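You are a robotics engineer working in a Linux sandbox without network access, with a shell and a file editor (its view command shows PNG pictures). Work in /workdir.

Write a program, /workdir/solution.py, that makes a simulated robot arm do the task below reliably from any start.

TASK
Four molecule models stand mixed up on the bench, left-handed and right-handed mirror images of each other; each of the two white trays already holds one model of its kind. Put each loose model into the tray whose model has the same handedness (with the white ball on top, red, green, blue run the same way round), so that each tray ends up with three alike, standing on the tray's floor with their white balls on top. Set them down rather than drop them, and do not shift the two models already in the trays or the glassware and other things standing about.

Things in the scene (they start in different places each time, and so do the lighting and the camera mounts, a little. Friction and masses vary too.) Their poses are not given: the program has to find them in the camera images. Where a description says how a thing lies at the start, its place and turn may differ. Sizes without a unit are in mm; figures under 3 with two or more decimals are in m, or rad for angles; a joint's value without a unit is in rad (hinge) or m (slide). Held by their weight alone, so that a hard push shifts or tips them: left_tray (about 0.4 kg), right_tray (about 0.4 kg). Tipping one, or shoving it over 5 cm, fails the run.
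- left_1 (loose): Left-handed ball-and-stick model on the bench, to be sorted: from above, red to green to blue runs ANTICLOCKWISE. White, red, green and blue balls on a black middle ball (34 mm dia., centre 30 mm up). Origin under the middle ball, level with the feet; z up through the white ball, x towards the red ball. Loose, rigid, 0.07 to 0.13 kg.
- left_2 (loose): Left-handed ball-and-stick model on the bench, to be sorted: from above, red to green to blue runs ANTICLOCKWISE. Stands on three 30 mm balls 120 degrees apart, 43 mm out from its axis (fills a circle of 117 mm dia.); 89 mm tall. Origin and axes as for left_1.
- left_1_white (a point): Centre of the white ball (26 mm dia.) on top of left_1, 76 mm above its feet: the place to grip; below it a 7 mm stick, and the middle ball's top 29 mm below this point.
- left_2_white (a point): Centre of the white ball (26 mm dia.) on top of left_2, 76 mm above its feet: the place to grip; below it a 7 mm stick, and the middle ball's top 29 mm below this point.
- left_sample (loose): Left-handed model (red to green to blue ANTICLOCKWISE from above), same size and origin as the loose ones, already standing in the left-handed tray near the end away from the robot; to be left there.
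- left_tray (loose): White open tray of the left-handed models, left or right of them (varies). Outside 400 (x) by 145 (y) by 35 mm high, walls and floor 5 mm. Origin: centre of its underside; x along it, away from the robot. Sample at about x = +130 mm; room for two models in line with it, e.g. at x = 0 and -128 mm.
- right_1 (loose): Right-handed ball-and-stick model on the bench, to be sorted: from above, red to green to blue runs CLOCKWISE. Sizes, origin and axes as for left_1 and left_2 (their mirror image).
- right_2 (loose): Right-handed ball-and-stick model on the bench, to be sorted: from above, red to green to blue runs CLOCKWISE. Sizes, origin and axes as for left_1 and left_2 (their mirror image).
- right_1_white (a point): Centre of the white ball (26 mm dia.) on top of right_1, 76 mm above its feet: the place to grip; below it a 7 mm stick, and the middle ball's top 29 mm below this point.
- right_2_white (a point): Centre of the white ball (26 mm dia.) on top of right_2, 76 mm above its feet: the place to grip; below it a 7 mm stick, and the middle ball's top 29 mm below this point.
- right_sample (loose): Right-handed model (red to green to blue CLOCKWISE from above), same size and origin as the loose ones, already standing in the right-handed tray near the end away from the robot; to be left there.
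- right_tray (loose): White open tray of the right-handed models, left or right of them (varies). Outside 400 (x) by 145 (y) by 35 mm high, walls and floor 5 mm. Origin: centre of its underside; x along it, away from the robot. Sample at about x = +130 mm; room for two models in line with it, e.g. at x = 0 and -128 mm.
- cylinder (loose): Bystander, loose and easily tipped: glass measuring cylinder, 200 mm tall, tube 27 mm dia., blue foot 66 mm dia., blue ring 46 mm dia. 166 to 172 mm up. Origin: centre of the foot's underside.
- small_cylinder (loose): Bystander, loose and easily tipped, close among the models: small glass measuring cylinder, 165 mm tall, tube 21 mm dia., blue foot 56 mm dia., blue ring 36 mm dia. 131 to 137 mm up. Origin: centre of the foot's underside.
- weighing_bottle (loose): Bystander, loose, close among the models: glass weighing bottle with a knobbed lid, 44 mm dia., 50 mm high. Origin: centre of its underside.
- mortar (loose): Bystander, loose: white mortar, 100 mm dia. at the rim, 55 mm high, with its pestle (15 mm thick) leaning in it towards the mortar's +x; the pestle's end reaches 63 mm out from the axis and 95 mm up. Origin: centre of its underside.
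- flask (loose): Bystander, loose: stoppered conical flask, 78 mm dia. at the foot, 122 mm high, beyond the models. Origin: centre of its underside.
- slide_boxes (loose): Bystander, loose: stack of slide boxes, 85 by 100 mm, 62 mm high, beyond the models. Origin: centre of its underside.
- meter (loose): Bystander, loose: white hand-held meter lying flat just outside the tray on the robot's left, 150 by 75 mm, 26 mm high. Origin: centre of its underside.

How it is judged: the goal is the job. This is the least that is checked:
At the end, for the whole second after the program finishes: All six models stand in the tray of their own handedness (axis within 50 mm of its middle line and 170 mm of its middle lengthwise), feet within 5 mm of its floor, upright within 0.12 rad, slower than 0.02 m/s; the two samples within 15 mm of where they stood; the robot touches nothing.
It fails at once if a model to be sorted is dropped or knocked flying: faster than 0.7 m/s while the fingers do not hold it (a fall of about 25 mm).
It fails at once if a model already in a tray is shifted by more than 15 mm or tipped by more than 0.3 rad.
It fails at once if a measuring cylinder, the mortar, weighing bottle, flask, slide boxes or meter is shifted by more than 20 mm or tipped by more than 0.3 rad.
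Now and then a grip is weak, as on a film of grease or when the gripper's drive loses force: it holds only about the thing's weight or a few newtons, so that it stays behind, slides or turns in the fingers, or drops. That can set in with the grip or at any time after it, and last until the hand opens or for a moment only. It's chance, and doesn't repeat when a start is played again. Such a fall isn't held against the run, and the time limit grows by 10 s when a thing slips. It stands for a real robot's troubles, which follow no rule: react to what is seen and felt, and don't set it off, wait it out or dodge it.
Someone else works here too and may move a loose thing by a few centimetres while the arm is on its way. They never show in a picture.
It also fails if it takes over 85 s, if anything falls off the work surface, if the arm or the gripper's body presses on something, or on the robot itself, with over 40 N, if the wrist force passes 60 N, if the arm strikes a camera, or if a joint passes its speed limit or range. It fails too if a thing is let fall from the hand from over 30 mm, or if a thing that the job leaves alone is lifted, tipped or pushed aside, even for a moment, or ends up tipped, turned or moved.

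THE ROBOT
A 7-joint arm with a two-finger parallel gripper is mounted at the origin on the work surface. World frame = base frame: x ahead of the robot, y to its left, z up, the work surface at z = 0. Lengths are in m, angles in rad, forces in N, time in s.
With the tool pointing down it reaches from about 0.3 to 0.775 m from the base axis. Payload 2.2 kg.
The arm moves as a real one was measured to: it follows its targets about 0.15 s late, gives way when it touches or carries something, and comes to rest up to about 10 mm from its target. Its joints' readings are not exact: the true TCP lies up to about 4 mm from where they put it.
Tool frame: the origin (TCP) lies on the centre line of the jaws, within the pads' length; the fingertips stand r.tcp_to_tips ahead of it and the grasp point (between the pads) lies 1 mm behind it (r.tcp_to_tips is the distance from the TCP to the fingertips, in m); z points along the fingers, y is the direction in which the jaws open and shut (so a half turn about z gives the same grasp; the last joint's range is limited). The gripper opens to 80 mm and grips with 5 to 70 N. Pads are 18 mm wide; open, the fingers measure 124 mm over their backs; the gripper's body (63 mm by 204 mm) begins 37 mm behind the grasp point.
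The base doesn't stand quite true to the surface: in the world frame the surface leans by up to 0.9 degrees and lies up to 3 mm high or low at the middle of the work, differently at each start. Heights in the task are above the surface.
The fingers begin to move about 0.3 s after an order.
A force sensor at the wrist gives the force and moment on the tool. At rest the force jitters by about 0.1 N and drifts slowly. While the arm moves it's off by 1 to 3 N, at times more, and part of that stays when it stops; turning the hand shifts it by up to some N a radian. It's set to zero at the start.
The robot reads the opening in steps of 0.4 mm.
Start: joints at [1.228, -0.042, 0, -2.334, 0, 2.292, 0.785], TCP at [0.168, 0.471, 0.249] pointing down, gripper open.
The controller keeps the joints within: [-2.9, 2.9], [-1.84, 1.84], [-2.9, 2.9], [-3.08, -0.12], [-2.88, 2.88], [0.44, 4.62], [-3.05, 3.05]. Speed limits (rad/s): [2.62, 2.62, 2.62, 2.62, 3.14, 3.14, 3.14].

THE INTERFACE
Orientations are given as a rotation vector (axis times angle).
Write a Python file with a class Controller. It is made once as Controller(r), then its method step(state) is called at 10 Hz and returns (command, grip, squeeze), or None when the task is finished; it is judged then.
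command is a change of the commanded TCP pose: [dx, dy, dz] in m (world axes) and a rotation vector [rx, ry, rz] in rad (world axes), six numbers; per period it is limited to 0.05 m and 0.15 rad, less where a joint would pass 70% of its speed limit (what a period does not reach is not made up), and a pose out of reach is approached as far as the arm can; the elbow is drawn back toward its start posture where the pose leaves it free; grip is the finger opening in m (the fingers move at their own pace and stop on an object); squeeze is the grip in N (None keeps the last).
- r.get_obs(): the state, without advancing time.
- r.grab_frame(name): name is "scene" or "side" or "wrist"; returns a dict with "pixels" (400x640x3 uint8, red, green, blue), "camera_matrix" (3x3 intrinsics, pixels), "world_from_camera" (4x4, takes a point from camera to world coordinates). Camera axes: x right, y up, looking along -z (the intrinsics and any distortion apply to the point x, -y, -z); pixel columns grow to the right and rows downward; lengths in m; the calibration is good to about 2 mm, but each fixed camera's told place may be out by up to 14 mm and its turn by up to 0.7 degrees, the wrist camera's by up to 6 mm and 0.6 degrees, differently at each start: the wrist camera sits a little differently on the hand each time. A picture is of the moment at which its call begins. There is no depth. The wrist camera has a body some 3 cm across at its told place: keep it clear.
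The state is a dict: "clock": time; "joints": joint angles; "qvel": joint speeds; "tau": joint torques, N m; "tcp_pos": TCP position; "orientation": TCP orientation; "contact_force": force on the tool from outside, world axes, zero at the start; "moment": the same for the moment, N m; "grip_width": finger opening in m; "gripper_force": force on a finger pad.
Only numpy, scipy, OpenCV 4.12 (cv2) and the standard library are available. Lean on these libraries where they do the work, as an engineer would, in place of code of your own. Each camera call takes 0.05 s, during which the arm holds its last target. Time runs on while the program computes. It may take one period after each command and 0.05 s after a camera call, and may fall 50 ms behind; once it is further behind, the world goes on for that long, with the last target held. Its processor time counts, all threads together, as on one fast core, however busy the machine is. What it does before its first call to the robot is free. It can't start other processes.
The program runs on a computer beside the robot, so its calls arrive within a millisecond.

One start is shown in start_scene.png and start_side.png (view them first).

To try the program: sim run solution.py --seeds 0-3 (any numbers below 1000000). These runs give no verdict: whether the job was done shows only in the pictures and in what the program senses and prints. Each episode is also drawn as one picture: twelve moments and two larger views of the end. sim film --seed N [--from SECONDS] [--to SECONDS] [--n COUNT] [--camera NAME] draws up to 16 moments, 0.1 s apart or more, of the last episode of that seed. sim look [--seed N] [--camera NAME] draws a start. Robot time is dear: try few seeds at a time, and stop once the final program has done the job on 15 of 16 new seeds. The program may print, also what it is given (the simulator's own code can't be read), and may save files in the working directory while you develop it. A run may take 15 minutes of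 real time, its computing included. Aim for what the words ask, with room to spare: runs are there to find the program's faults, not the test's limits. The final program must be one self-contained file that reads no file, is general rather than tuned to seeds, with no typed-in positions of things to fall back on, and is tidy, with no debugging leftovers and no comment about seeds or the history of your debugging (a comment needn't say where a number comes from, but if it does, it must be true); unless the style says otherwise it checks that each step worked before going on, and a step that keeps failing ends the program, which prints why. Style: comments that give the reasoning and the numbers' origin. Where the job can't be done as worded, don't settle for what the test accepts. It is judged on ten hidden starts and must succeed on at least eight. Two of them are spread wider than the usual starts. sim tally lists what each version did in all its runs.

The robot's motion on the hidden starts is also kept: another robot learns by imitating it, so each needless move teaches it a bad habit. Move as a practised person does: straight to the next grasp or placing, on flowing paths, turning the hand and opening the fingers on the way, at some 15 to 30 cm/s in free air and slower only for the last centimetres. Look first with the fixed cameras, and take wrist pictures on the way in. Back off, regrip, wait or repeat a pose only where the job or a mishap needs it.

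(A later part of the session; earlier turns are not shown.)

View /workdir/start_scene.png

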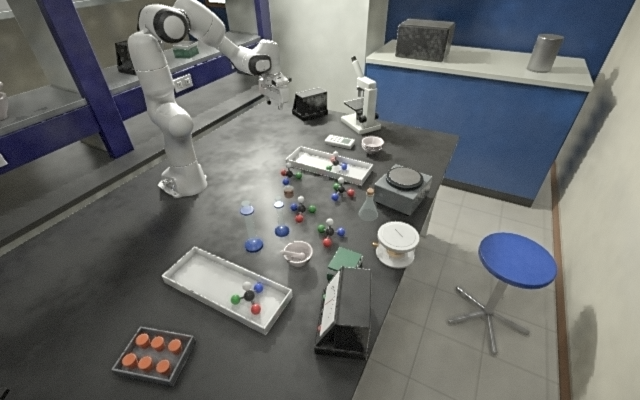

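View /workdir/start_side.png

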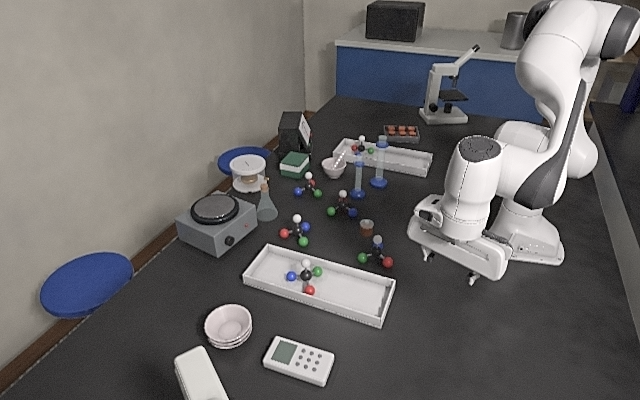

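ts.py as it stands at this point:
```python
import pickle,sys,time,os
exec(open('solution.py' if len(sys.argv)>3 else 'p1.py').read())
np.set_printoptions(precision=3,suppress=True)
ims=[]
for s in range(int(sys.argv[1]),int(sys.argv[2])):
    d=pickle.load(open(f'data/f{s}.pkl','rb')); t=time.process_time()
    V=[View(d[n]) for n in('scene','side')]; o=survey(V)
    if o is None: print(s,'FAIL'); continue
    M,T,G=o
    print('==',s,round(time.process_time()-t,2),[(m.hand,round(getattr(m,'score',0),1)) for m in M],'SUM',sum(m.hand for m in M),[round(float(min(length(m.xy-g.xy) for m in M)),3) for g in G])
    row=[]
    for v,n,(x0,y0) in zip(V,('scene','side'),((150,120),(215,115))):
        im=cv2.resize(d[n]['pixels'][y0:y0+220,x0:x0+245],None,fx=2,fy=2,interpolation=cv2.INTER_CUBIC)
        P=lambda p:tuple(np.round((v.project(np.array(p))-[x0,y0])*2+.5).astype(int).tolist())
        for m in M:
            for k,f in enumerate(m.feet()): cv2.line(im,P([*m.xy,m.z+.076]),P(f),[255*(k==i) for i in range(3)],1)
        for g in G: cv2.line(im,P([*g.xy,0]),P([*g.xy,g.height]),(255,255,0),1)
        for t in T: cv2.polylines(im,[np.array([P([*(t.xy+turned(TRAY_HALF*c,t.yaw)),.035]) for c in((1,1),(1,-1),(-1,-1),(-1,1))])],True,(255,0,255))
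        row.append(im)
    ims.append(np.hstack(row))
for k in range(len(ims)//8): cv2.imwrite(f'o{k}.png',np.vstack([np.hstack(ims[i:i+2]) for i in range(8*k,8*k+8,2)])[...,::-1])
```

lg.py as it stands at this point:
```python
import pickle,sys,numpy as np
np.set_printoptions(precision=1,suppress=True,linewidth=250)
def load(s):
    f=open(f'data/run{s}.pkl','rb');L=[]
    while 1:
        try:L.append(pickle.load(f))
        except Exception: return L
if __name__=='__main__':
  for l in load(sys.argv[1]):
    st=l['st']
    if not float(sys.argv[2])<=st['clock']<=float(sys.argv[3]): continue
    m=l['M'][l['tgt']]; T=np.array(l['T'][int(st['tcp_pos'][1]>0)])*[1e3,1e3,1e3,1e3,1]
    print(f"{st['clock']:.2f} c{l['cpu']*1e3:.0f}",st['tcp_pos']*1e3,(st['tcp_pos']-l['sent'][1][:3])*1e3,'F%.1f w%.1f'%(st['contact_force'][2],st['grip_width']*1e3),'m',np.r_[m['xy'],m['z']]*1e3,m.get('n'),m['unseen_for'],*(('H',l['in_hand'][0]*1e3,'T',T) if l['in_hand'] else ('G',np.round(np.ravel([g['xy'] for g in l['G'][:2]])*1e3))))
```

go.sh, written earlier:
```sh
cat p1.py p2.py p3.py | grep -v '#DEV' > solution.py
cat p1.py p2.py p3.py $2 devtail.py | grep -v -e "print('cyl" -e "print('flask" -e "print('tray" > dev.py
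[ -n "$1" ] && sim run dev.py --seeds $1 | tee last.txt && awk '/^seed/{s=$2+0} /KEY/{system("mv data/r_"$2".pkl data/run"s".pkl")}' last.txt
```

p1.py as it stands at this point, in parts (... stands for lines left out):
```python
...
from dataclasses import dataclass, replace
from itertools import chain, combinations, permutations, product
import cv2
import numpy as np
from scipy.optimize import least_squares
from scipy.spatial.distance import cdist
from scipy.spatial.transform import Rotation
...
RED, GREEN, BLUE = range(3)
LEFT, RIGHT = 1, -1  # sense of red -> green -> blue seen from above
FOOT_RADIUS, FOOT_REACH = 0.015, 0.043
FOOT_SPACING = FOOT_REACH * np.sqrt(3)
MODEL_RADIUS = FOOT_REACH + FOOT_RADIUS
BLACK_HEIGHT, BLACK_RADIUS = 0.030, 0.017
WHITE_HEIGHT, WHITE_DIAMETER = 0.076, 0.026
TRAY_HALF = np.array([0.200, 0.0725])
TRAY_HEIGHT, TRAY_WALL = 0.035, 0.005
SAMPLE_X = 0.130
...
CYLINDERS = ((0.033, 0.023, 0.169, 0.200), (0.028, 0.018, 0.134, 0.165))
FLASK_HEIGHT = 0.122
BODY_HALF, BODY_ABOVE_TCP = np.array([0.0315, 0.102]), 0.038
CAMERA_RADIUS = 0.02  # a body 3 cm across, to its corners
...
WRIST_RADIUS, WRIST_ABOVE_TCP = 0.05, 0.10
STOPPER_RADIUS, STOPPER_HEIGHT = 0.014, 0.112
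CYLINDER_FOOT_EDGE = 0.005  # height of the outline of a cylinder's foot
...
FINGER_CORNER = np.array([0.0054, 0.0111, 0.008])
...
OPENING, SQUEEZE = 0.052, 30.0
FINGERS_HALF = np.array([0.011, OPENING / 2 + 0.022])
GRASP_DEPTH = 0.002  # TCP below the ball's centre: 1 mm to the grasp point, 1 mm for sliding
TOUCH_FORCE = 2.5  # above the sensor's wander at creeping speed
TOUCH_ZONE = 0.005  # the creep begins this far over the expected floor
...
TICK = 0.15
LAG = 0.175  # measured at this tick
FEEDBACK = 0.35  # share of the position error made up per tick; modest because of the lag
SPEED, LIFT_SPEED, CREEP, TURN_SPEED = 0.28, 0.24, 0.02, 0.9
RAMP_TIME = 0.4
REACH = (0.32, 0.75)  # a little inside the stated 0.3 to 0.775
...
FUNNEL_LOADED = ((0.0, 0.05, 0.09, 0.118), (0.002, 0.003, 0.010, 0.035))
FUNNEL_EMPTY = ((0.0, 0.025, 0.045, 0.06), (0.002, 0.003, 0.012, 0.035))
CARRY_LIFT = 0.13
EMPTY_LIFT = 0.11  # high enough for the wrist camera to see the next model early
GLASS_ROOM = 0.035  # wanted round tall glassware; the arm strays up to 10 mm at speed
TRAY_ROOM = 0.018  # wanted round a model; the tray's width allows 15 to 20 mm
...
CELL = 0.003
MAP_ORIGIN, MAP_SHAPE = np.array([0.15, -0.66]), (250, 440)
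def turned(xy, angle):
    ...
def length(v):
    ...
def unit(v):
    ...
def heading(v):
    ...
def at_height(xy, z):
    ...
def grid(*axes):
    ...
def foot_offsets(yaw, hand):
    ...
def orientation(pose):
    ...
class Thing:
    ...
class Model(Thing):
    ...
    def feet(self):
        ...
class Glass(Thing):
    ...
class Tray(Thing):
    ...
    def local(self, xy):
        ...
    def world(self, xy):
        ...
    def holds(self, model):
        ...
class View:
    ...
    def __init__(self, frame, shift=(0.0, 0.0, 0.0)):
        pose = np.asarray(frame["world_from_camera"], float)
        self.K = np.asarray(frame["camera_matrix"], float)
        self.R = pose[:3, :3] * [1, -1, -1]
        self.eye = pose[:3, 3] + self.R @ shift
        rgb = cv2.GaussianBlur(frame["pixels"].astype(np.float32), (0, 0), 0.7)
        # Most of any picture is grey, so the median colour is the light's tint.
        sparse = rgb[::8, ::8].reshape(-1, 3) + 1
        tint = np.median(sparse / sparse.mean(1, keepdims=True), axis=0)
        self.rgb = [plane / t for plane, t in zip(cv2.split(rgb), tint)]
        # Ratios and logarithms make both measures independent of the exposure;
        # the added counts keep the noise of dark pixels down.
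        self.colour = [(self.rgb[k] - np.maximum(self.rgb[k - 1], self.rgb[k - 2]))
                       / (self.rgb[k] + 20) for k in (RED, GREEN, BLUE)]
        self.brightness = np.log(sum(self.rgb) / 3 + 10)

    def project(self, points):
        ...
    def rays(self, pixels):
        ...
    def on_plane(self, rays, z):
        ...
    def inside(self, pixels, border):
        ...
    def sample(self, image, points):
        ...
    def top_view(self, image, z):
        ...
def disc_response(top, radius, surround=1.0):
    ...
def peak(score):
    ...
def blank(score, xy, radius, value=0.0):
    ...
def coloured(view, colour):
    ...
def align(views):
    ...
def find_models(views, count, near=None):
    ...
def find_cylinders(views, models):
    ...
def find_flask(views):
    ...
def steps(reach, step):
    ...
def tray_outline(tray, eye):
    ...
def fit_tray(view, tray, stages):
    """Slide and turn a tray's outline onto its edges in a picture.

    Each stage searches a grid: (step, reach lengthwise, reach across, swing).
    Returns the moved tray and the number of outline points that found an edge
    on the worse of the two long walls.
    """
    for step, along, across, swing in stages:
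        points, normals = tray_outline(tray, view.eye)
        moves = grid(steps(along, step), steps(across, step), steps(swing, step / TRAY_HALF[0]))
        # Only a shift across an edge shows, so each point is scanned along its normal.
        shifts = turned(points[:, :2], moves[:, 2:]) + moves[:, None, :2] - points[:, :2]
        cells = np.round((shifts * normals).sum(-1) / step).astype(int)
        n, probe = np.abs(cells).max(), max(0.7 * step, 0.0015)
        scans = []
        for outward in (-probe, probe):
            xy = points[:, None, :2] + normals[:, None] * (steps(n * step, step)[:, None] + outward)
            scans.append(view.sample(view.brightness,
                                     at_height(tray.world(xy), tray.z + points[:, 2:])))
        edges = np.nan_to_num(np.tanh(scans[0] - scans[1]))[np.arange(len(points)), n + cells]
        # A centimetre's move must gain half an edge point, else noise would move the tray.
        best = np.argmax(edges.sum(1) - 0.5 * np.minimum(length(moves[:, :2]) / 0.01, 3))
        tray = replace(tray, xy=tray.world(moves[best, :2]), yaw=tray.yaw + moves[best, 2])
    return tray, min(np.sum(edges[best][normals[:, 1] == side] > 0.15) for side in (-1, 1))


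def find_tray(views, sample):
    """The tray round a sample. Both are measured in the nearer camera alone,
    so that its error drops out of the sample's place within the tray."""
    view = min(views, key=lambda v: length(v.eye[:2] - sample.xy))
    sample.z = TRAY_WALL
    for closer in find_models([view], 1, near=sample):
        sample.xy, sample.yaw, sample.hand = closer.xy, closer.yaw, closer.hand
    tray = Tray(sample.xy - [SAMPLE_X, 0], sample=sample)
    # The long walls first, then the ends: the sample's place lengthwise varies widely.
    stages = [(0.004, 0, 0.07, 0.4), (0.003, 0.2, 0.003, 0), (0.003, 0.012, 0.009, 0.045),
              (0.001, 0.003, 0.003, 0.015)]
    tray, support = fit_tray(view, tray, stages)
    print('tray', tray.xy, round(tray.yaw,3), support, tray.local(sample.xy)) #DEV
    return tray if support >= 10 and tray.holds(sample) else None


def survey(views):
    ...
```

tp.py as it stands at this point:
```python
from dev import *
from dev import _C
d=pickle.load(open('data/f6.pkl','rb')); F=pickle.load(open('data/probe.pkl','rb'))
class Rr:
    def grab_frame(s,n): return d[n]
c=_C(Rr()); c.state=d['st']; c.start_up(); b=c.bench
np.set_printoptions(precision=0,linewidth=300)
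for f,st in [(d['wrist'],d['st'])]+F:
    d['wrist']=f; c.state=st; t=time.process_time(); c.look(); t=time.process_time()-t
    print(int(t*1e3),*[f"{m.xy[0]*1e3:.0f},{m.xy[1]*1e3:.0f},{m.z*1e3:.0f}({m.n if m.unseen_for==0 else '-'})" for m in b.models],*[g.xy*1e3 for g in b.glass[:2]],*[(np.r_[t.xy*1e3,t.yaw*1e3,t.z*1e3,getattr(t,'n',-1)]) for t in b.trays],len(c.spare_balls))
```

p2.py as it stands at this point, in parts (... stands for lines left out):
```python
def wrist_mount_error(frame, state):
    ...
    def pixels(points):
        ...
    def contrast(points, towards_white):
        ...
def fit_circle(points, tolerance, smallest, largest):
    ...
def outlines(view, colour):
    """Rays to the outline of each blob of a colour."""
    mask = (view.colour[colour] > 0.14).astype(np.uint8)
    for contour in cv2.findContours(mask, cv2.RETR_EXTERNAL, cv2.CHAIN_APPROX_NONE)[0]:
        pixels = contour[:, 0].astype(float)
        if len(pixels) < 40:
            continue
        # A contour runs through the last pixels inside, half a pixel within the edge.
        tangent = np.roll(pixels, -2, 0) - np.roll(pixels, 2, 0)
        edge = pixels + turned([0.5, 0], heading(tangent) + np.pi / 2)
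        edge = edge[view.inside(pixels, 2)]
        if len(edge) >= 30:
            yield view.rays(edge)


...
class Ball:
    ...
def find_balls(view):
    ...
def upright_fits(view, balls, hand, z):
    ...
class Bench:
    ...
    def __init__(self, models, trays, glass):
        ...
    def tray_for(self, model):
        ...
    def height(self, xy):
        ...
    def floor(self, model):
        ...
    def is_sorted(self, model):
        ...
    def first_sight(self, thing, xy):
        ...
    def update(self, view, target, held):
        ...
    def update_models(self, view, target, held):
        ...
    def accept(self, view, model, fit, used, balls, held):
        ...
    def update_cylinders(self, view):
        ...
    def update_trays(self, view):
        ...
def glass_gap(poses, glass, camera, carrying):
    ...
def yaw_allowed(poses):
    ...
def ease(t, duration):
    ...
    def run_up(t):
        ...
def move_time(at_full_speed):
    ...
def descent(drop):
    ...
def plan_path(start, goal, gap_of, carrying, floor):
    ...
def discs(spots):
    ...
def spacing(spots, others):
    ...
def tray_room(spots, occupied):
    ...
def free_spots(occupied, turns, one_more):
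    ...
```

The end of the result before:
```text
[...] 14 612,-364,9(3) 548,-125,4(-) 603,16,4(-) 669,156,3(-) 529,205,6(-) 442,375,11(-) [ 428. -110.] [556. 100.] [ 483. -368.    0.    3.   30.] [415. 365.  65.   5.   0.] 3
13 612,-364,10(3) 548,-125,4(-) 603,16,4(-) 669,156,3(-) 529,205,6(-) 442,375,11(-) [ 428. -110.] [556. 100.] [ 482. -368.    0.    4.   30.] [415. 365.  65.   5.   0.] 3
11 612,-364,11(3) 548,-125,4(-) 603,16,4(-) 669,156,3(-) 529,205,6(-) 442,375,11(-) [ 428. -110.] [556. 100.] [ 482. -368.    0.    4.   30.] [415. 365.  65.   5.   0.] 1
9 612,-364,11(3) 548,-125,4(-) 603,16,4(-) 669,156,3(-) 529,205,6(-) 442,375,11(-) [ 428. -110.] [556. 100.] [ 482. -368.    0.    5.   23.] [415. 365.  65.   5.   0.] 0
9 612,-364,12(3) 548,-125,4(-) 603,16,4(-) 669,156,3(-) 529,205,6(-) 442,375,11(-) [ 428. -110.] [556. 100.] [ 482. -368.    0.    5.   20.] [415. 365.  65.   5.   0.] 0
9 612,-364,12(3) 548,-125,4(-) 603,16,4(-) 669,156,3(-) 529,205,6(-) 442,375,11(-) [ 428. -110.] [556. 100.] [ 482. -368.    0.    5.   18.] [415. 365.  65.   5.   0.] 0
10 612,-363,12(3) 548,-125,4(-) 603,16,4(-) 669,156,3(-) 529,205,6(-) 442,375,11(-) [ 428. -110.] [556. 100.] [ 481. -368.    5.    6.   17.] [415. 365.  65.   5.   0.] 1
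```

```bash
cd /workdir; python3 - <<'E'
s=open('p1.py').read()
s=s.replace("n, probe = np.abs(cells).max(), max(0.7 * step, 0.0015)","n, probe = np.abs(cells).max(), max(0.7 * step, 0.001 + 0.7 * pixel)")
s=s.replace('''    for step, along, across, swing in stages:
''','''    pixel = length(np.r_[tray.xy, 0] - view.eye) / view.K[0, 0]
    for step, along, across, swing in stages:
''').replace("support >= 10","support >= 3")
open('p1.py','w').write(s)
E
python3 ts.py 0 24 | grep -e tray -e FAIL | paste - - | sed -n '1p;5p;22p'; cat > tc.py <<'E'
from dev import *
F=pickle.load(open('data/probe.pkl','rb'))
ims=[]
for f,st in F[2:10]:
    v=View(f,[-.0023,0,.0037]); print()
    for rays in outlines(v,BLUE):
      for z in (.003,):
        p=v.on_plane(rays,z+.005); c=fit_circle(p-p.mean(0),.001,.022,.04)
        if c: print((c[0]+p.mean(0))*1e3,round(c[1]*1e3,1),c[2].sum(),len(p))
    im=f['pixels'].copy()
    for k in range(3): cv2.drawContours(im,cv2.findContours((v.colour[k]>.14).astype('u1'),0,1)[0],-1,(255,255,0))
    for b in find_balls(v): cv2.circle(im,v.project(v.eye+b.ray).astype(int),3,(255,255,255)); print('  ',b.colour,(v.eye+b.ray*b.distance)*1e3)
    ims.append(im)
cv2.imwrite('o.png',np.vstack([np.hstack(ims[i:i+3]) for i in range(0,6,3)])[...,::-1])
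E
python3 tc.py
```

View /workdir/o.png

```text
tray [ 0.44  -0.413] 0.01 30 [ 0.139 -0.002]	tray [0.545 0.314] -0.02 30 [ 0.103 -0.003]
tray [ 0.425 -0.383] 0.045 30 [ 0.139 -0.001]	tray [0.43  0.455] 0.065 30 [ 0.125 -0.004]
tray [ 0.52  -0.374] -0.03 30 [0.053 0.003]	tray [0.421 0.326] 0.07 30 [ 0.098 -0.002]

[557.112 101.525] 29.9 112 168
[635.236 161.611] 22.1 57 109
[432.179 331.736] 18.0 58 112
   0 [681.163 208.401  59.597]
   0 [568.87  228.02   61.414]
   1 [614.725  79.059  42.441]
   1 [673.273 125.767  35.427]
   1 [506.971 248.064  40.046]
   1 [478.753 393.847   4.336]
   2 [547.253 233.527 184.812]
   2 [513.834 187.647  57.21 ]
   2 [617.441 190.916  59.188]
   2 [438.308 331.972  28.147]

[556.335 100.234] 30.1 123 188
[510.668 160.774] 18.4 74 109
[632.742 164.396] 19.8 65 118
   0 [513.16   27.23   90.167]
   0 [625.281  12.438  50.427]
   0 [683.569 197.014  52.971]
   0 [568.62  217.672  57.622]
   1 [610.904  80.562  53.167]
   1 [668.692 128.216  46.326]
   1 [506.065 243.385  36.499]
   2 [546.482 192.75  180.072]
   2 [513.692 179.032  56.747]
   2 [617.917 180.217  54.812]

[ 429.45  -108.897] 36.7 84 181
[571.435  32.519] 31.4 111 294
[555.938  99.472] 29.9 166 217
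[509.401 164.035] 17.3 110 122
[631.258 166.919] 18.6 73 129
   0 [511.567   2.947  79.091]
   0 [619.942  13.213  63.2  ]
   0 [684.639 188.816  49.42 ]
   0 [568.709 208.863  52.605]
   1 [ 508.566 -100.775   48.23 ]
   1 [611.216  71.114  49.549]
   1 [668.694 121.616  45.15 ]
   2 [491.073  76.454 216.588]
   2 [552.914 123.188 187.225]
   2 [559.641  16.039  34.709]
   2 [ 583.654  -94.712 -187.115]
   2 [545.688 154.604 180.437]
   2 [512.543 169.91   51.249]
   2 [618.232 171.46   51.462]

[ 431.657 -108.916] 35.2 95 199
[563.614 -93.198] 22.3 63 108
[563.782   3.823] 18.7 73 112
[555.612  99.747] 29.5 136 322
   0 [509.894 -17.895  66.227]
   0 [623.061  -1.989  52.24 ]
   1 [ 508.123 -107.848   47.73 ]
   1 [611.807  63.033  44.522]
   1 [669.146 115.414  42.591]
   2 [488.905  27.741 210.566]
   2 [562.222 -55.864  64.51 ]
   2 [558.602  21.138  55.624]
   2 [544.836 116.266 180.631]

[ 430.424 -108.83 ] 34.4 126 233
[564.537 -90.929] 20.3 60 112
[563.07    7.014] 18.2 70 121
   0 [ 568.683 -130.818   65.038]
   0 [621.904  -9.566  52.845]
   1 [ 507.365 -115.226   46.121]
   1 [612.361  57.485  40.242]
   2 [487.883 -16.477 210.413]
   2 [561.975 -68.276  60.342]
   2 [558.402  12.211  51.436]

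[ 428.681 -110.358] 35.2 188 273
[565.852 -88.057] 18.5 72 119
   0 [ 567.77  -142.828   61.448]
   0 [612.166 -16.176  79.489]
   1 [ 650.383 -341.881   18.043]
   1 [ 505.746 -124.049   36.698]
   2 [466.023 -77.8   246.161]
   2 [483.218 -60.399 208.637]
   2 [561.503 -78.602  54.929]

[ 571.015 -361.845] 21.9 48 93
[ 428.208 -109.588] 35.0 213 737
   0 [ 567.156 -153.085   57.701]
   1 [ 648.156 -337.499   22.358]
   1 [ 504.979 -128.005   35.005]
   2 [ 572.302 -341.482   33.348]
   2 [ 479.94  -103.019  210.502]
   2 [ 461.685 -105.232  241.181]
   2 [ 420.018 -111.059  151.909]
   2 [560.931 -86.403  51.438]

   0 [ 617.477 -401.855   32.331]
   1 [ 647.583 -337.344   22.445]
   2 [ 571.818 -344.556   31.946]
```

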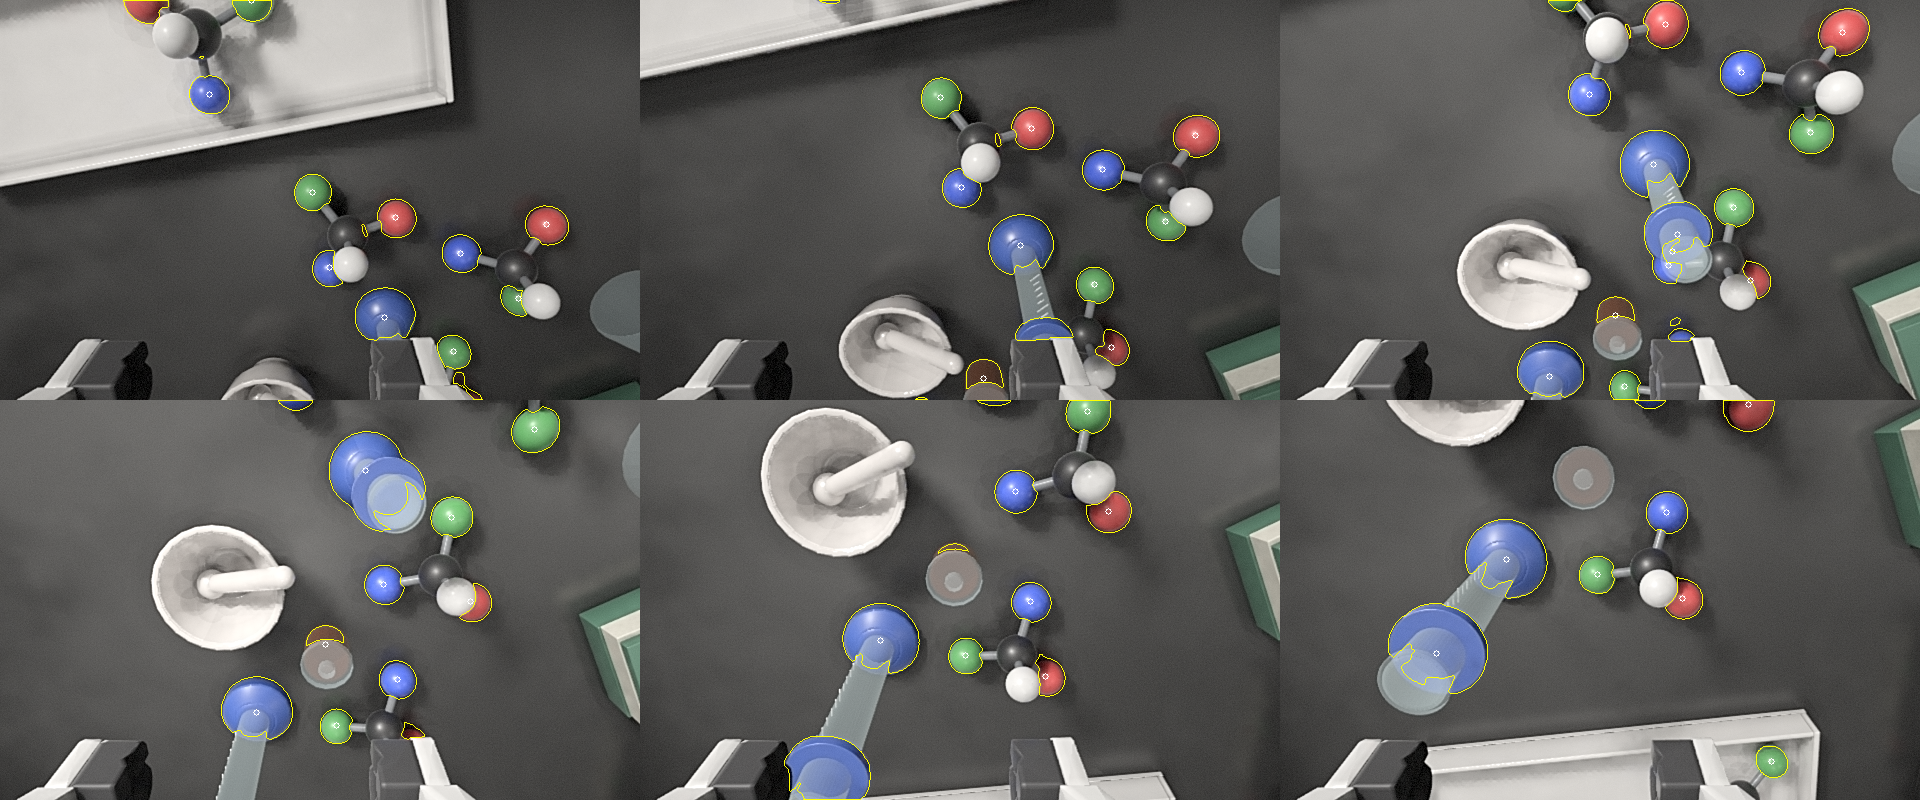

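```bash
cd /workdir; python3 - <<'E'
s=open('p2.py').read()
s=s.replace('''    mask = (view.colour[colour] > 0.14).astype(np.uint8)
''','''    # Colour bleeds about two pixels; the true edge is where it has fallen to half.
    excess = view.excess[colour]
    mask = np.uint8((view.colour[colour] > 0.12) & (excess > 0.5 * cv2.dilate(excess, np.ones((7, 7)))))
''')
s=s.replace("> 0.002:\n                    continue","> 0.0025:\n                    continue")
open('p2.py','w').write(s)
s=open('p1.py').read()
s=s.replace('''        # Ratios and log''','''        self.excess = [self.rgb[k] - np.maximum(self.rgb[k - 1], self.rgb[k - 2])
                       for k in (RED, GREEN, BLUE)]
        # Ratios and log''').replace('''[(self.rgb[k] - np.maximum(self.rgb[k - 1], self.rgb[k - 2]))
                       / (self.rgb[k] + 20) for k in (RED, GREEN, BLUE)]''','''[excess / (plane + 20) for excess, plane in zip(self.excess, self.rgb)]''')
open('p1.py','w').write(s)
E
bash go.sh; python3 tc.py | sed -n 14,75p; python3 tp.py | sed -n 2,12p;  bash go.sh 6; python3 lg.py 6 0 22
```

```text
[556.368  99.168] 28.9 122 172
[629.405 162.248] 16.7 68 102
   0 [514.203  37.601 101.928]
   0 [638.734 -31.489   2.416]
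   0 [705.049 183.641   8.788]
   0 [573.482 206.953  13.463]
   1 [620.978  52.601  12.302]
   1 [683.202 110.53   12.187]
   1 [503.434 239.294   9.215]
   2 [547.145 186.348 168.348]
   2 [510.697 164.756  18.354]
   2 [629.48  164.454  11.37 ]

[ 429.699 -114.675] 33.7 85 169
[571.251  33.289] 29.9 109 234
[555.934  99.294] 28.5 153 206
[509.523 164.067] 15.7 91 107
[629.978 165.705] 15.6 112 112
   0 [512.664  10.689  90.943]
   0 [639.898 -30.625  -1.968]
   0 [703.453 185.971  10.794]
   0 [572.962 208.555  14.353]
   1 [ 504.04  -149.636   -0.631]
   1 [620.289  54.743  13.258]
   1 [682.456 112.122  12.719]
   2 [488.451  68.097 207.74 ]
   2 [553.641 118.889 178.279]
   2 [564.235 -27.378 -35.441]
   2 [546.188 151.698 171.763]
   2 [510.123 165.426  18.665]
   2 [628.821 166.38   12.   ]

[ 430.555 -108.669] 32.7 94 189
[570.058 -91.916] 18.0 54 92
[555.571  99.628] 28.2 130 317
   0 [511.169 -11.449  80.364]
   0 [635.002 -20.276  10.695]
   1 [ 504.609 -138.509    8.411]
   1 [619.792  56.174  13.03 ]
   1 [680.984 113.612  15.069]
   2 [486.098  21.295 201.352]
   2 [566.942 -86.93   16.496]
   2 [561.841   5.373  13.   ]
   2 [545.327 115.408 172.459]
   2 [552.88  105.593 178.724]

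[ 346.872 -249.647] 40.5 87 165
[ 429.537 -110.506] 34.0 146 229
[567.108 -89.044] 15.4 70 97
[561.578   6.48 ] 15.0 85 108
   0 [ 575.837 -166.004    9.523]
   0 [634.275 -18.276  11.644]
   1 [ 504.407 -135.16     9.695]
   1 [618.993  57.537  14.547]
   2 [485.474 -20.289 202.339]
   2 [566.65  -87.094  14.418]
   2 [561.47    6.942  13.952]

[ 353.786 -180.217] 38.3 93 324
[ 428.593 -110.516] 33.7 189 268
[568.334 -85.911] 16.7 52 105
   0 [ 574.623 -161.888   14.368]
25 621,-384,5(-) 555,-144,0(-) 612,-0,0(-) 673,152,0(2) 530,202,2(3) 442,374,8(3) [ 432. -120.] [555.  93.] [ 494. -384.    0.    0.   -1.] [416. 365.  65.   2.  27.] 0
23 621,-384,5(-) 555,-144,0(-) 612,-0,0(-) 673,152,0(2) 530,203,4(3) 443,375,10(3) [ 432. -120.] [555.  93.] [ 494. -384.    0.    0.   -1.] [415. 366.  65.   4.  29.] 0
22 622,-379,5(-) 556,-139,0(-) 613,5,0(-) 672,153,0(2) 530,205,5(3) 443,375,10(2) [ 433. -115.] [557. 100.] [ 495. -379.    0.    0.   -1.] [415. 366.  65.   4.   0.] 1
25 621,-378,5(-) 555,-138,0(-) 606,13,0(2) 670,155,2(3) 529,205,7(3) 443,375,10(-) [ 432. -114.] [556.  99.] [ 494. -378.    0.    0.   -1.] [415. 366.  65.   5.   0.] 2
30 620,-379,5(-) 554,-139,0(-) 605,15,3(3) 669,156,3(3) 529,205,7(2) 443,375,10(-) [ 430. -115.] [556. 100.] [ 493. -379.    0.    0.   -1.] [415. 366.  65.   5.   0.] 4
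20 619,-378,5(-) 549,-128,0(2) 604,16,4(3) 669,156,3(-) 529,205,7(-) 443,375,10(-) [ 430. -109.] [556. 100.] [ 492. -378.    0.    0.   -1.] [415. 366.  65.   5.   0.] 4
14 619,-378,5(-) 549,-126,2(3) 603,16,5(3) 669,156,3(-) 529,205,7(-) 443,375,10(-) [ 429. -110.] [556. 100.] [ 492. -378.    0.    0.   -1.] [415. 366.  65.   5.   0.] 1
12 619,-378,5(-) 548,-125,4(3) 603,16,5(-) 669,156,3(-) 529,205,7(-) 443,375,10(-) [ 429. -110.] [556. 100.] [ 492. -378.    0.    0.   -1.] [415. 366.  65.   5.   0.] 3
19 615,-367,5(2) 548,-125,4(2) 603,16,5(-) 669,156,3(-) 529,205,7(-) 443,375,10(-) [ 428. -110.] [556. 100.] [ 488. -367.    0.    3.    0.] [415. 366.  65.   5.   0.] 3
12 614,-366,7(3) 548,-125,4(-) 603,16,5(-) 669,156,3(-) 529,205,7(-) 443,375,10(-) [ 428. -110.] [556. 100.] [ 488. -367.    0.    2.    3.] [415. 366.  65.   5.   0.] 0
14 613,-365,8(3) 548,-125,4(-) 603,16,5(-) 669,156,3(-) 529,205,7(-) 443,375,10(-) [ 428. -110.] [556. 100.] [ 483. -368.    0.    3.   30.] [415. 366.  65.   5.   0.] 4
seed 6: stopped at 13.17 s: the program stopped with an error, or used up its computing time (13.17 s, 0.27 s of it while the program computed)
  peaks (forces smoothed over 0.04 s; joint_speed as a share of its limit): {'wrist_N': 11.17, 'joint_speed': 0.4}
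  printed:
    Traceback (most recent call last):
      File "/workdir/dev.py", line 1050, in step
        pickle.dump(dict(F=s.F,st=st,sent=s.sent,cpu=t,o=o,in_hand=s.in_hand,room=getattr(s,'room',None),tgt=b.models.index(s.target) if s.target else -1,
        ~~~~~~~~~~~^^^^^^^^^^^^^^^^^^^^^^^^^^^^^^^^^^^^^^^^^^^^^^^^^^^^^^^^^^^^^^^^^^^^^^^^^^^^^^^^^^^^^^^^^^^^^^^^^^^^^^^^^^^^^^^^^^^^^^^^^^^^^^^^^^^^^^^
    OSError: [Errno 27] File too large
    0.00 plan [0.609 0.009 0.074 1.478 0.   ] 23 top 0.248 gap 0.036
    KEY 69780 [-2.315 -0.078  3.707]
      spot [ 0.035 -0.01  -0.518] 0.0182 [[-0.12  -0.01  -0.518]] [0.127]
    5.32 plan [ 0.529 -0.38   0.09   1.827  0.   ] 21 top 0.212 gap 0.021
    9.52 plan [ 0.548 -0.126  0.079  2.277  0.   ] 14 top 0.192 gap 0.035
seed 6 drawn, picture: /workdir/pics/film_27_6.png
1 run
0.00 c295 [167.7 469.8 248.3] [0. 0. 0.] F0.0 w80.5 m [609.   9.   0.] None 0 G [ 429. -111.  552.  102.]
0.52 c13 [167.6 469.8 248.3] [-1.   1.7  0. ] F0.0 w80.5 m [609.   9.   0.] None 1 G [ 429. -111.  552.  102.]
0.67 c15 [168.  469.3 247.9] [-10.4  18.   -0.4] F0.5 w80.5 m [609.   9.   0.] None 2 G [ 429. -111.  552.  102.]
0.82 c10 [176.9 459.3 243.9] [-21.8  41.4  -4.4] F0.2 w74.5 m [609.   9.   0.] None 3 G [ 429. -111.  552.  102.]
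0.97 c13 [200.1 431.1 241.3] [-21.8  48.6  -7. ] F-1.0 w59.7 m [609.   9.   0.] None 4 G [ 429. -111.  552.  102.]
1.12 c15 [226.9 392.3 244. ] [-19.   44.3  -4.3] F0.2 w52.5 m [614.8  -1.8   0. ] None 5 G [ 435. -122.  558.   91.]
1.27 c13 [248.9 353.  248.2] [-23.2  40.7  -0.1] F1.3 w52.2 m [614.8  -1.8   0. ] None 6 G [ 435. -122.  558.   91.]
1.42 c16 [270.1 314.6 250.7] [-29.2  37.    2.4] F0.5 w52.2 m [614.8  -1.8   0. ] None 7 G [ 435. -122.  558.   91.]
1.57 c14 [293.1 277.7 251.7] [-34.5  34.    3.4] F1.9 w52.2 m [614.3   4.1   0. ] None 8 G [ 434. -116.  557.   97.]
1.72 c17 [318.  243.5 251.9] [-38.7  31.4   3.6] F-0.4 w52.2 m [614.3   4.1   0. ] None 9 G [ 434. -116.  557.   97.]
1.87 c21 [343.  211.6 251.4] [-43.7  30.4   3.1] F-0.0 w52.2 m [614.    6.9   0. ] None 10 G [ 434. -113.  557.  100.]
2.02 c26 [369.6 182.1 253.7] [-46.8  27.9   5.4] F-1.1 w52.2 m [614.    6.9   0. ] None 11 G [ 434. -113.  556.  102.]
2.17 c24 [400.1 155.1 255.4] [-47.1  27.1   7.1] F-0.6 w52.2 m [614.    6.9   0. ] None 12 G [ 434. -113.  556.  101.]
2.32 c22 [433.5 129.6 254.4] [-45.6  26.9   6.1] F0.1 w52.2 m [613.9   8.4   0. ] None 13 G [ 434. -112.  556.  100.]
2.47 c24 [468.4 106.1 252.2] [-43.4  28.5   7.2] F1.3 w52.2 m [613.7  10.    0. ] None 14 G [ 431. -107.  556.   99.]
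2.62 c27 [504.3  82.5 247.6] [-41.3  28.9  18.9] F2.6 w52.2 m [604.9  15.5   2.3] 3 0 G [ 429. -115.  556.   99.]
2.77 c25 [538.   59.2 234.3] [-40.   27.6  34.7] F-0.1 w52.2 m [604.2  15.9   3.9] 3 0 G [ 428. -115.  555.   99.]
2.92 c27 [569.   36.3 208.2] [-32.5  19.6  43.5] F-2.1 w52.2 m [604.3  16.1   5.5] 3 0 G [ 432. -109.  555.   99.]
3.07 c18 [595.2  21.1 170.3] [-11.5   6.8  38.8] F1.2 w52.2 m [604.6  16.3   6.8] 3 0 G [ 432. -109.  555.  100.]
3.22 c15 [607.3  16.7 127.5] [ 2.8  0.4 17.4] F0.4 w52.2 m [605.1  16.5   7.4] 3 0 G [ 432. -109.  556.  100.]
3.37 c15 [610.1  18.7  99. ] [5.  2.2 2.8] F-0.8 w52.2 m [605.3  16.5   7.3] 3 0 G [ 432. -109.  556.  100.]
3.52 c12 [611.5  19.5  90. ] [6.2 2.9 2.4] F-1.1 w52.2 m [605.3  16.5   7.1] 3 0 G [ 432. -109.  556.  100.]
3.67 c14 [613.1  17.8  88.2] [7.8 1.3 5.9] F-0.3 w52.2 m [605.2  16.5   7.1] 3 0 G [ 432. -109.  555.  101.]
3.82 c14 [612.9  16.7  85.3] [7.7 0.2 4.2] F0.2 w52.2 m [605.2  16.4   7. ] 3 0 G [ 432. -109.  555.  101.]
3.97 c14 [611.5  16.5  81.7] [6.3 0.1 0.7] F-0.1 w52.2 m [605.2  16.4   6.9] 3 0 G [ 432. -109.  555.  101.]
4.12 c14 [610.3  16.8  78.7] [ 5.1  0.4 -2.2] F-0.2 w52.2 m [605.2  16.4   6.8] 3 0 G [ 432. -109.  555.  101.]
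4.27 c13 [609.1  17.3  77.3] [ 3.9  0.9 -3.5] F0.4 w52.2 m [605.2  16.3   6.7] 3 0 G [ 432. -109.  555.  101.]
4.42 c13 [607.6  17.7  78. ] [ 2.5  1.3 -2.7] F-0.2 w52.2 m [605.2  16.3   6.8] 3 0 G [ 432. -109.  555.  100.]
4.57 c15 [606.2  17.4  79.7] [ 1.  1. -1.] F0.2 w52.2 m [605.1  16.3   6.7] 3 0 G [ 432. -109.  555.  100.]
4.72 c17 [605.   16.8  81.2] [-0.2  0.5  0.4] F0.2 w52.2 m [605.1  16.3   6.7] 3 0 G [ 432. -109.  555.  100.]
4.87 c17 [604.3  16.6  81.8] [-0.9  0.3  1.1] F0.2 w45.7 m [605.1  16.3   6.7] 3 0 G [ 432. -109.  555.  100.]
5.02 c16 [604.1  16.7  81.7] [-1.1  0.4  0.9] F0.3 w31.4 m [605.1  16.3   6.8] 3 0 G [ 432. -109.  555.  100.]
5.17 c12 [604.1  16.6  81.7] [-1.1  0.3  0.9] F-0.2 w24.6 m [603.7  16.4   6.8] 3 0 G [ 432. -109.  555.  100.]
5.32 c51 [604.1  16.6  81.6] [-1.1  0.3  0.9] F-0.0 w24.6 m [603.7  16.4   6.8] 3 0 H [-1.  -0.6 74.8] T [414.7 369.1  55.    3.8   0. ]
5.47 c12 [604.1  16.6  81.7] [-1.   0.3 -2.9] F-0.4 w24.6 m [603.7  16.4   6.8] 3 0 H [-1.  -0.5 74.8] T [414.7 369.1  55.    3.8   0. ]
5.62 c16 [604.7  16.4  83.3] [ -0.4   0.  -22.8] F-1.5 w24.6 m [604.4  16.    8.5] 3 0 H [-1.  -0.6 74.8] T [414.7 369.1  55.    3.8   0. ]
5.77 c13 [610.3  16.5  98.2] [  5.1   0.2 -42.8] F-0.5 w24.6 m [611.4  15.7  23.5] 3 0 H [-1.  -0.7 74.7] T [414.7 369.1  55.    3.8   0. ]
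5.92 c16 [614.2  18.6 131.7] [ 10.1   5.2 -45.2] F-1.1 w24.6 m [616.3  18.   56.9] 3 0 H [-1.  -0.9 74.9] T [414.7 369.1  55.    3.8   0. ]
6.07 c16 [611.8  17.  174.2] [ 12.3  24.7 -29.9] F1.4 w24.6 m [613.8  16.8  99.1] 3 0 H [-1.1 -0.8 75.2] T [414.7 369.1  55.    3.8   0. ]
6.22 c18 [604.2  -2.7 207.8] [12.7 43.8 -4.6] F3.3 w24.6 m [605.3  -3.2 132.8] 3 0 H [-1.  -0.8 75. ] T [ 493.3 -371.5    0.     0.    -1. ]
6.37 c13 [591.3 -44.6 218.3] [ 8.3 43.4  5.7] F0.7 w24.6 m [591.4 -45.4 143.7] 3 0 H [-0.9 -0.6 74.6] T [ 493.3 -371.5    0.     0.    -1. ]
6.52 c16 [577.7 -90.7 212.8] [ 3.3 38.7  0.3] F-2.1 w24.6 m [576.8 -91.7 138.6] 3 0 H [-0.8 -0.4 74.2] T [ 493.3 -371.5    0.     0.    -1. ]
6.67 c17 [ 566.8 -129.6  209.7] [ 0.4 41.1 -2.8] F-1.3 w24.6 m [ 565.4 -130.4  135.6] 3 0 H [-0.5 -0.3 74.1] T [ 493.3 -371.5    0.     0.    -1. ]
6.82 c15 [ 557.6 -165.7  210.1] [-0.6 46.4 -2.3] F0.6 w24.6 m [ 556.2 -166.5  135.9] 3 0 H [-0.5 -0.3 74.2] T [ 493.3 -371.5    0.     0.    -1. ]
6.97 c21 [ 548.8 -203.   213.7] [-1.  50.5  1.4] F1.2 w24.6 m [ 548.1 -203.8  139.6] 3 0 H [-0.3 -0.2 74.1] T [ 493.3 -371.5    0.     5.6    0. ]
7.12 c19 [ 542.  -243.3  217.3] [ 0.3 51.6  5.1] F0.1 w24.6 m [ 541.9 -244.7  143.7] 3 0 H [-0.1 -0.3 73.7] T [ 493.3 -371.5    0.     5.6    0. ]
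7.27 c20 [ 536.5 -285.6  217. ] [ 3.  50.6  9. ] F-1.3 w24.6 m [ 536.7 -287.4  143.8] 3 0 H [ 0.3 -0.3 73.2] T [ 488.2 -367.3    0.     5.6    0. ]
7.42 c21 [ 530.5 -327.6  211.6] [ 5.3 40.9 21.3] F1.7 w24.6 m [ 530.7 -329.6  138.7] 3 0 H [ 0.3 -0.3 72.9] T [ 488.2 -367.3    0.     3.6    5. ]
7.57 c19 [ 523.  -362.   194.7] [ 1.7 17.2 36.8] F-0.2 w24.6 m [ 522.5 -363.7  121.8] 3 0 H [ 0.2 -0.2 72.9] T [ 488.2 -367.3    0.     4.2    6. ]
7.72 c17 [ 518.3 -373.4  162. ] [-1.2  5.  35.7] F0.3 w24.6 m [ 516.1 -373.5   88.3] 3 0 H [-0.3 -0.2 73.7] T [ 488.2 -367.3    0.     4.8    5. ]
7.87 c15 [ 520.6 -371.2  126. ] [ 1.3  6.7 16.8] F-0.9 w24.6 m [ 517.7 -370.7   51.6] 3 0 H [-0.6 -0.1 74.5] T [ 488.2 -367.3    0.     4.8    5. ]
8.02 c15 [ 523.8 -371.1  104.5] [4.6 6.5 5.1] F-2.8 w24.6 m [ 521.1 -370.8   29.7] 3 0 H [-0.7 -0.2 74.8] T [ 488.2 -367.3    0.     4.8    5. ]
8.17 c14 [ 524.4 -375.1   98.5] [5.2 2.4 5.3] F-1.0 w24.6 m [ 522.5 -375.1   23.7] 3 0 H [-0.8 -0.2 74.8] T [ 488.2 -367.3    0.     4.8    5. ]
8.32 c12 [ 524.  -378.8   97.4] [ 4.7 -1.3  7.4] F-0.4 w24.6 m [ 522.8 -378.9   22.6] 3 0 H [-0.7 -0.3 74.8] T [ 488.2 -367.3    0.     4.8    5. ]
8.47 c14 [ 523.8 -380.5   95.4] [ 4.4 -3.   5.5] F-1.1 w24.6 m [ 523.  -380.6   20.6] 3 0 H [-0.7 -0.4 74.8] T [ 488.2 -367.3    0.     4.8    5. ]
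8.62 c16 [ 523.1 -380.2   92.8] [ 3.7 -2.8  6. ] F-0.4 w24.6 m [ 522.7 -380.2   18. ] 3 0 H [-0.7 -0.4 74.8] T [ 488.2 -367.3    0.     4.8    5. ]
8.77 c16 [ 521.7 -378.7   89.2] [ 2.4 -1.3  5.3] F-0.5 w24.6 m [ 521.6 -378.7   14.4] 3 0 H [-0.7 -0.5 74.8] T [ 488.2 -367.3    0.     4.8    5. ]
8.92 c16 [ 521.3 -378.1   86.5] [ 1.9 -0.6  5.7] F5.6 w24.6 m [ 521.  -378.    11.7] 3 0 G [ 428. -110.  555.  100.]
9.07 c17 [ 521.3 -378.1   86.3] [ 1.9 -0.7  5.5] F10.4 w24.6 m [ 521.  -378.    11.6] 3 0 G [ 428. -110.  555.  100.]
9.22 c13 [ 521.3 -378.1   86.3] [ 2.  -0.7  5.5] F10.7 w24.6 m [ 521.  -378.    11.5] 3 0 G [ 428. -110.  555.  100.]
9.37 c14 [ 521.1 -377.3   84.5] [1.8 0.2 3.7] F0.1 w31.0 m [ 521.2 -378.2   11.8] 3 0 G [ 428. -110.  555.  100.]
9.52 c19 [ 520.4 -375.8   81. ] [1.1 1.6 0.1] F-0.3 w45.4 m [ 548.1 -125.5    5.1] 2 17 G [ 428. -110.  555.  100.]
9.67 c14 [ 520.6 -376.2   80.8] [ 1.2  1.3 -3.9] F0.2 w51.8 m [ 548.1 -125.5    5.1] 2 18 G [ 428. -110.  555.  100.]
9.82 c13 [ 520.4 -377.3   81.1] [  0.9  -0.7 -24.9] F-0.8 w52.2 m [ 548.1 -125.5    5.1] 2 19 G [ 428. -110.  555.  100.]
9.97 c13 [ 525.2 -380.8   93.9] [  4.1 -19.  -47. ] F-2.1 w52.2 m [ 548.1 -125.5    5.1] 2 20 G [ 428. -110.  555.  100.]
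10.12 c10 [ 533.8 -374.5  127.6] [  8.6 -48.4 -46.2] F1.0 w52.2 m [ 548.1 -125.5    5.1] 2 21 G [ 428. -110.  555.  100.]
10.27 c15 [ 540.8 -341.8  167.6] [ 10.8 -57.4 -22.3] F2.8 w52.2 m [ 548.1 -125.5    5.1] 2 22 G [ 428. -110.  555.  100.]
10.42 c16 [ 542.  -290.7  192. ] [  7.2 -48.    0.5] F0.6 w52.2 m [ 548.1 -125.5    5.1] 2 23 G [ 428. -110.  555.  100.]
10.57 c16 [ 536.6 -240.8  194.4] [ -2.9 -39.9   8.7] F0.7 w52.2 m [ 548.1 -125.5    5.1] 2 24 G [ 428. -110.  555.  100.]
10.72 c18 [ 530.7 -197.6  185.7] [-13.5 -37.7  19.5] F-1.2 w52.2 m [ 548.4 -125.4    6. ] 3 0 G [ 428. -110.  555.  100.]
10.87 c12 [ 529.4 -159.   169.2] [-18.1 -27.   34.4] F0.6 w52.2 m [ 548.6 -125.1    6.5] 3 0 G [ 430. -110.  555.  100.]
11.02 c12 [ 529.  -131.5  144.7] [-19.6  -6.4  34. ] F0.8 w52.2 m [ 549.  -124.9    6.5] 2 0 G [ 430. -110.  555.  100.]
11.17 c10 [ 532.1 -125.5  118. ] [-16.9  -0.6  22.1] F-0.2 w52.2 m [ 549.1 -124.6    6.5] 2 0 G [ 430. -110.  555.  100.]
11.32 c10 [ 537.2 -127.7   98.8] [-11.8  -3.1  11.8] F-0.7 w52.2 m [ 549.1 -124.6    6.5] 2 0 G [ 430. -110.  555.  100.]
11.47 c9 [ 544.3 -129.3   89.2] [-4.8 -4.7  7.3] F0.9 w52.2 m [ 549.1 -124.7    6.5] 2 0 G [ 430. -110.  555.  100.]
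11.62 c11 [ 549.2 -130.1   84. ] [ 0.2 -5.4  3.5] F0.5 w52.2 m [ 549.1 -124.7    6.5] 2 0 G [ 430. -110.  555.  100.]
11.77 c13 [ 552.  -129.1   81.7] [ 2.9 -4.4  1.2] F0.3 w52.2 m [ 549.1 -124.7    6.5] 2 0 G [ 430. -110.  555.  100.]
11.92 c14 [ 552.8 -127.3   81.3] [ 3.7 -2.6  0.8] F0.4 w52.2 m [ 549.1 -124.7    6.5] 2 0 G [ 430. -110.  555.  100.]
12.07 c9 [ 553.1 -126.    81.2] [ 4.  -1.3  0.8] F0.2 w52.2 m [ 549.1 -124.7    6.5] 2 0 G [ 430. -110.  555.  100.]
12.22 c9 [ 553.1 -125.5   80.9] [ 3.9 -0.9  0.4] F0.2 w52.2 m [ 549.1 -124.7    6.5] 2 0 G [ 430. -110.  555.  100.]
12.37 c9 [ 552.7 -125.4   80.4] [ 3.6 -0.8 -0.1] F0.3 w52.2 m [ 549.1 -124.6    6.5] 2 0 G [ 430. -110.  555.  100.]
12.52 c9 [ 551.7 -125.2   79.7] [ 2.6 -0.6 -0.8] F-0.1 w52.2 m [ 549.1 -124.6    6.5] 2 0 G [ 430. -110.  555.  100.]
12.67 c10 [ 550.7 -125.    79. ] [ 1.6 -0.3 -1.5] F0.0 w52.2 m [ 549.1 -124.6    6.5] 2 0 G [ 430. -110.  555.  100.]
12.82 c10 [ 550.2 -124.8   78.6] [ 1.  -0.2 -1.9] F0.2 w52.2 m [ 549.1 -124.5    6.5] 2 0 G [ 430. -110.  555.  100.]
12.97 c11 [ 550.  -124.8   78.4] [ 0.8 -0.1 -2.1] F0.0 w45.7 m [ 549.1 -124.6    6.5] 2 0 G [ 430. -110.  555.  100.]
```

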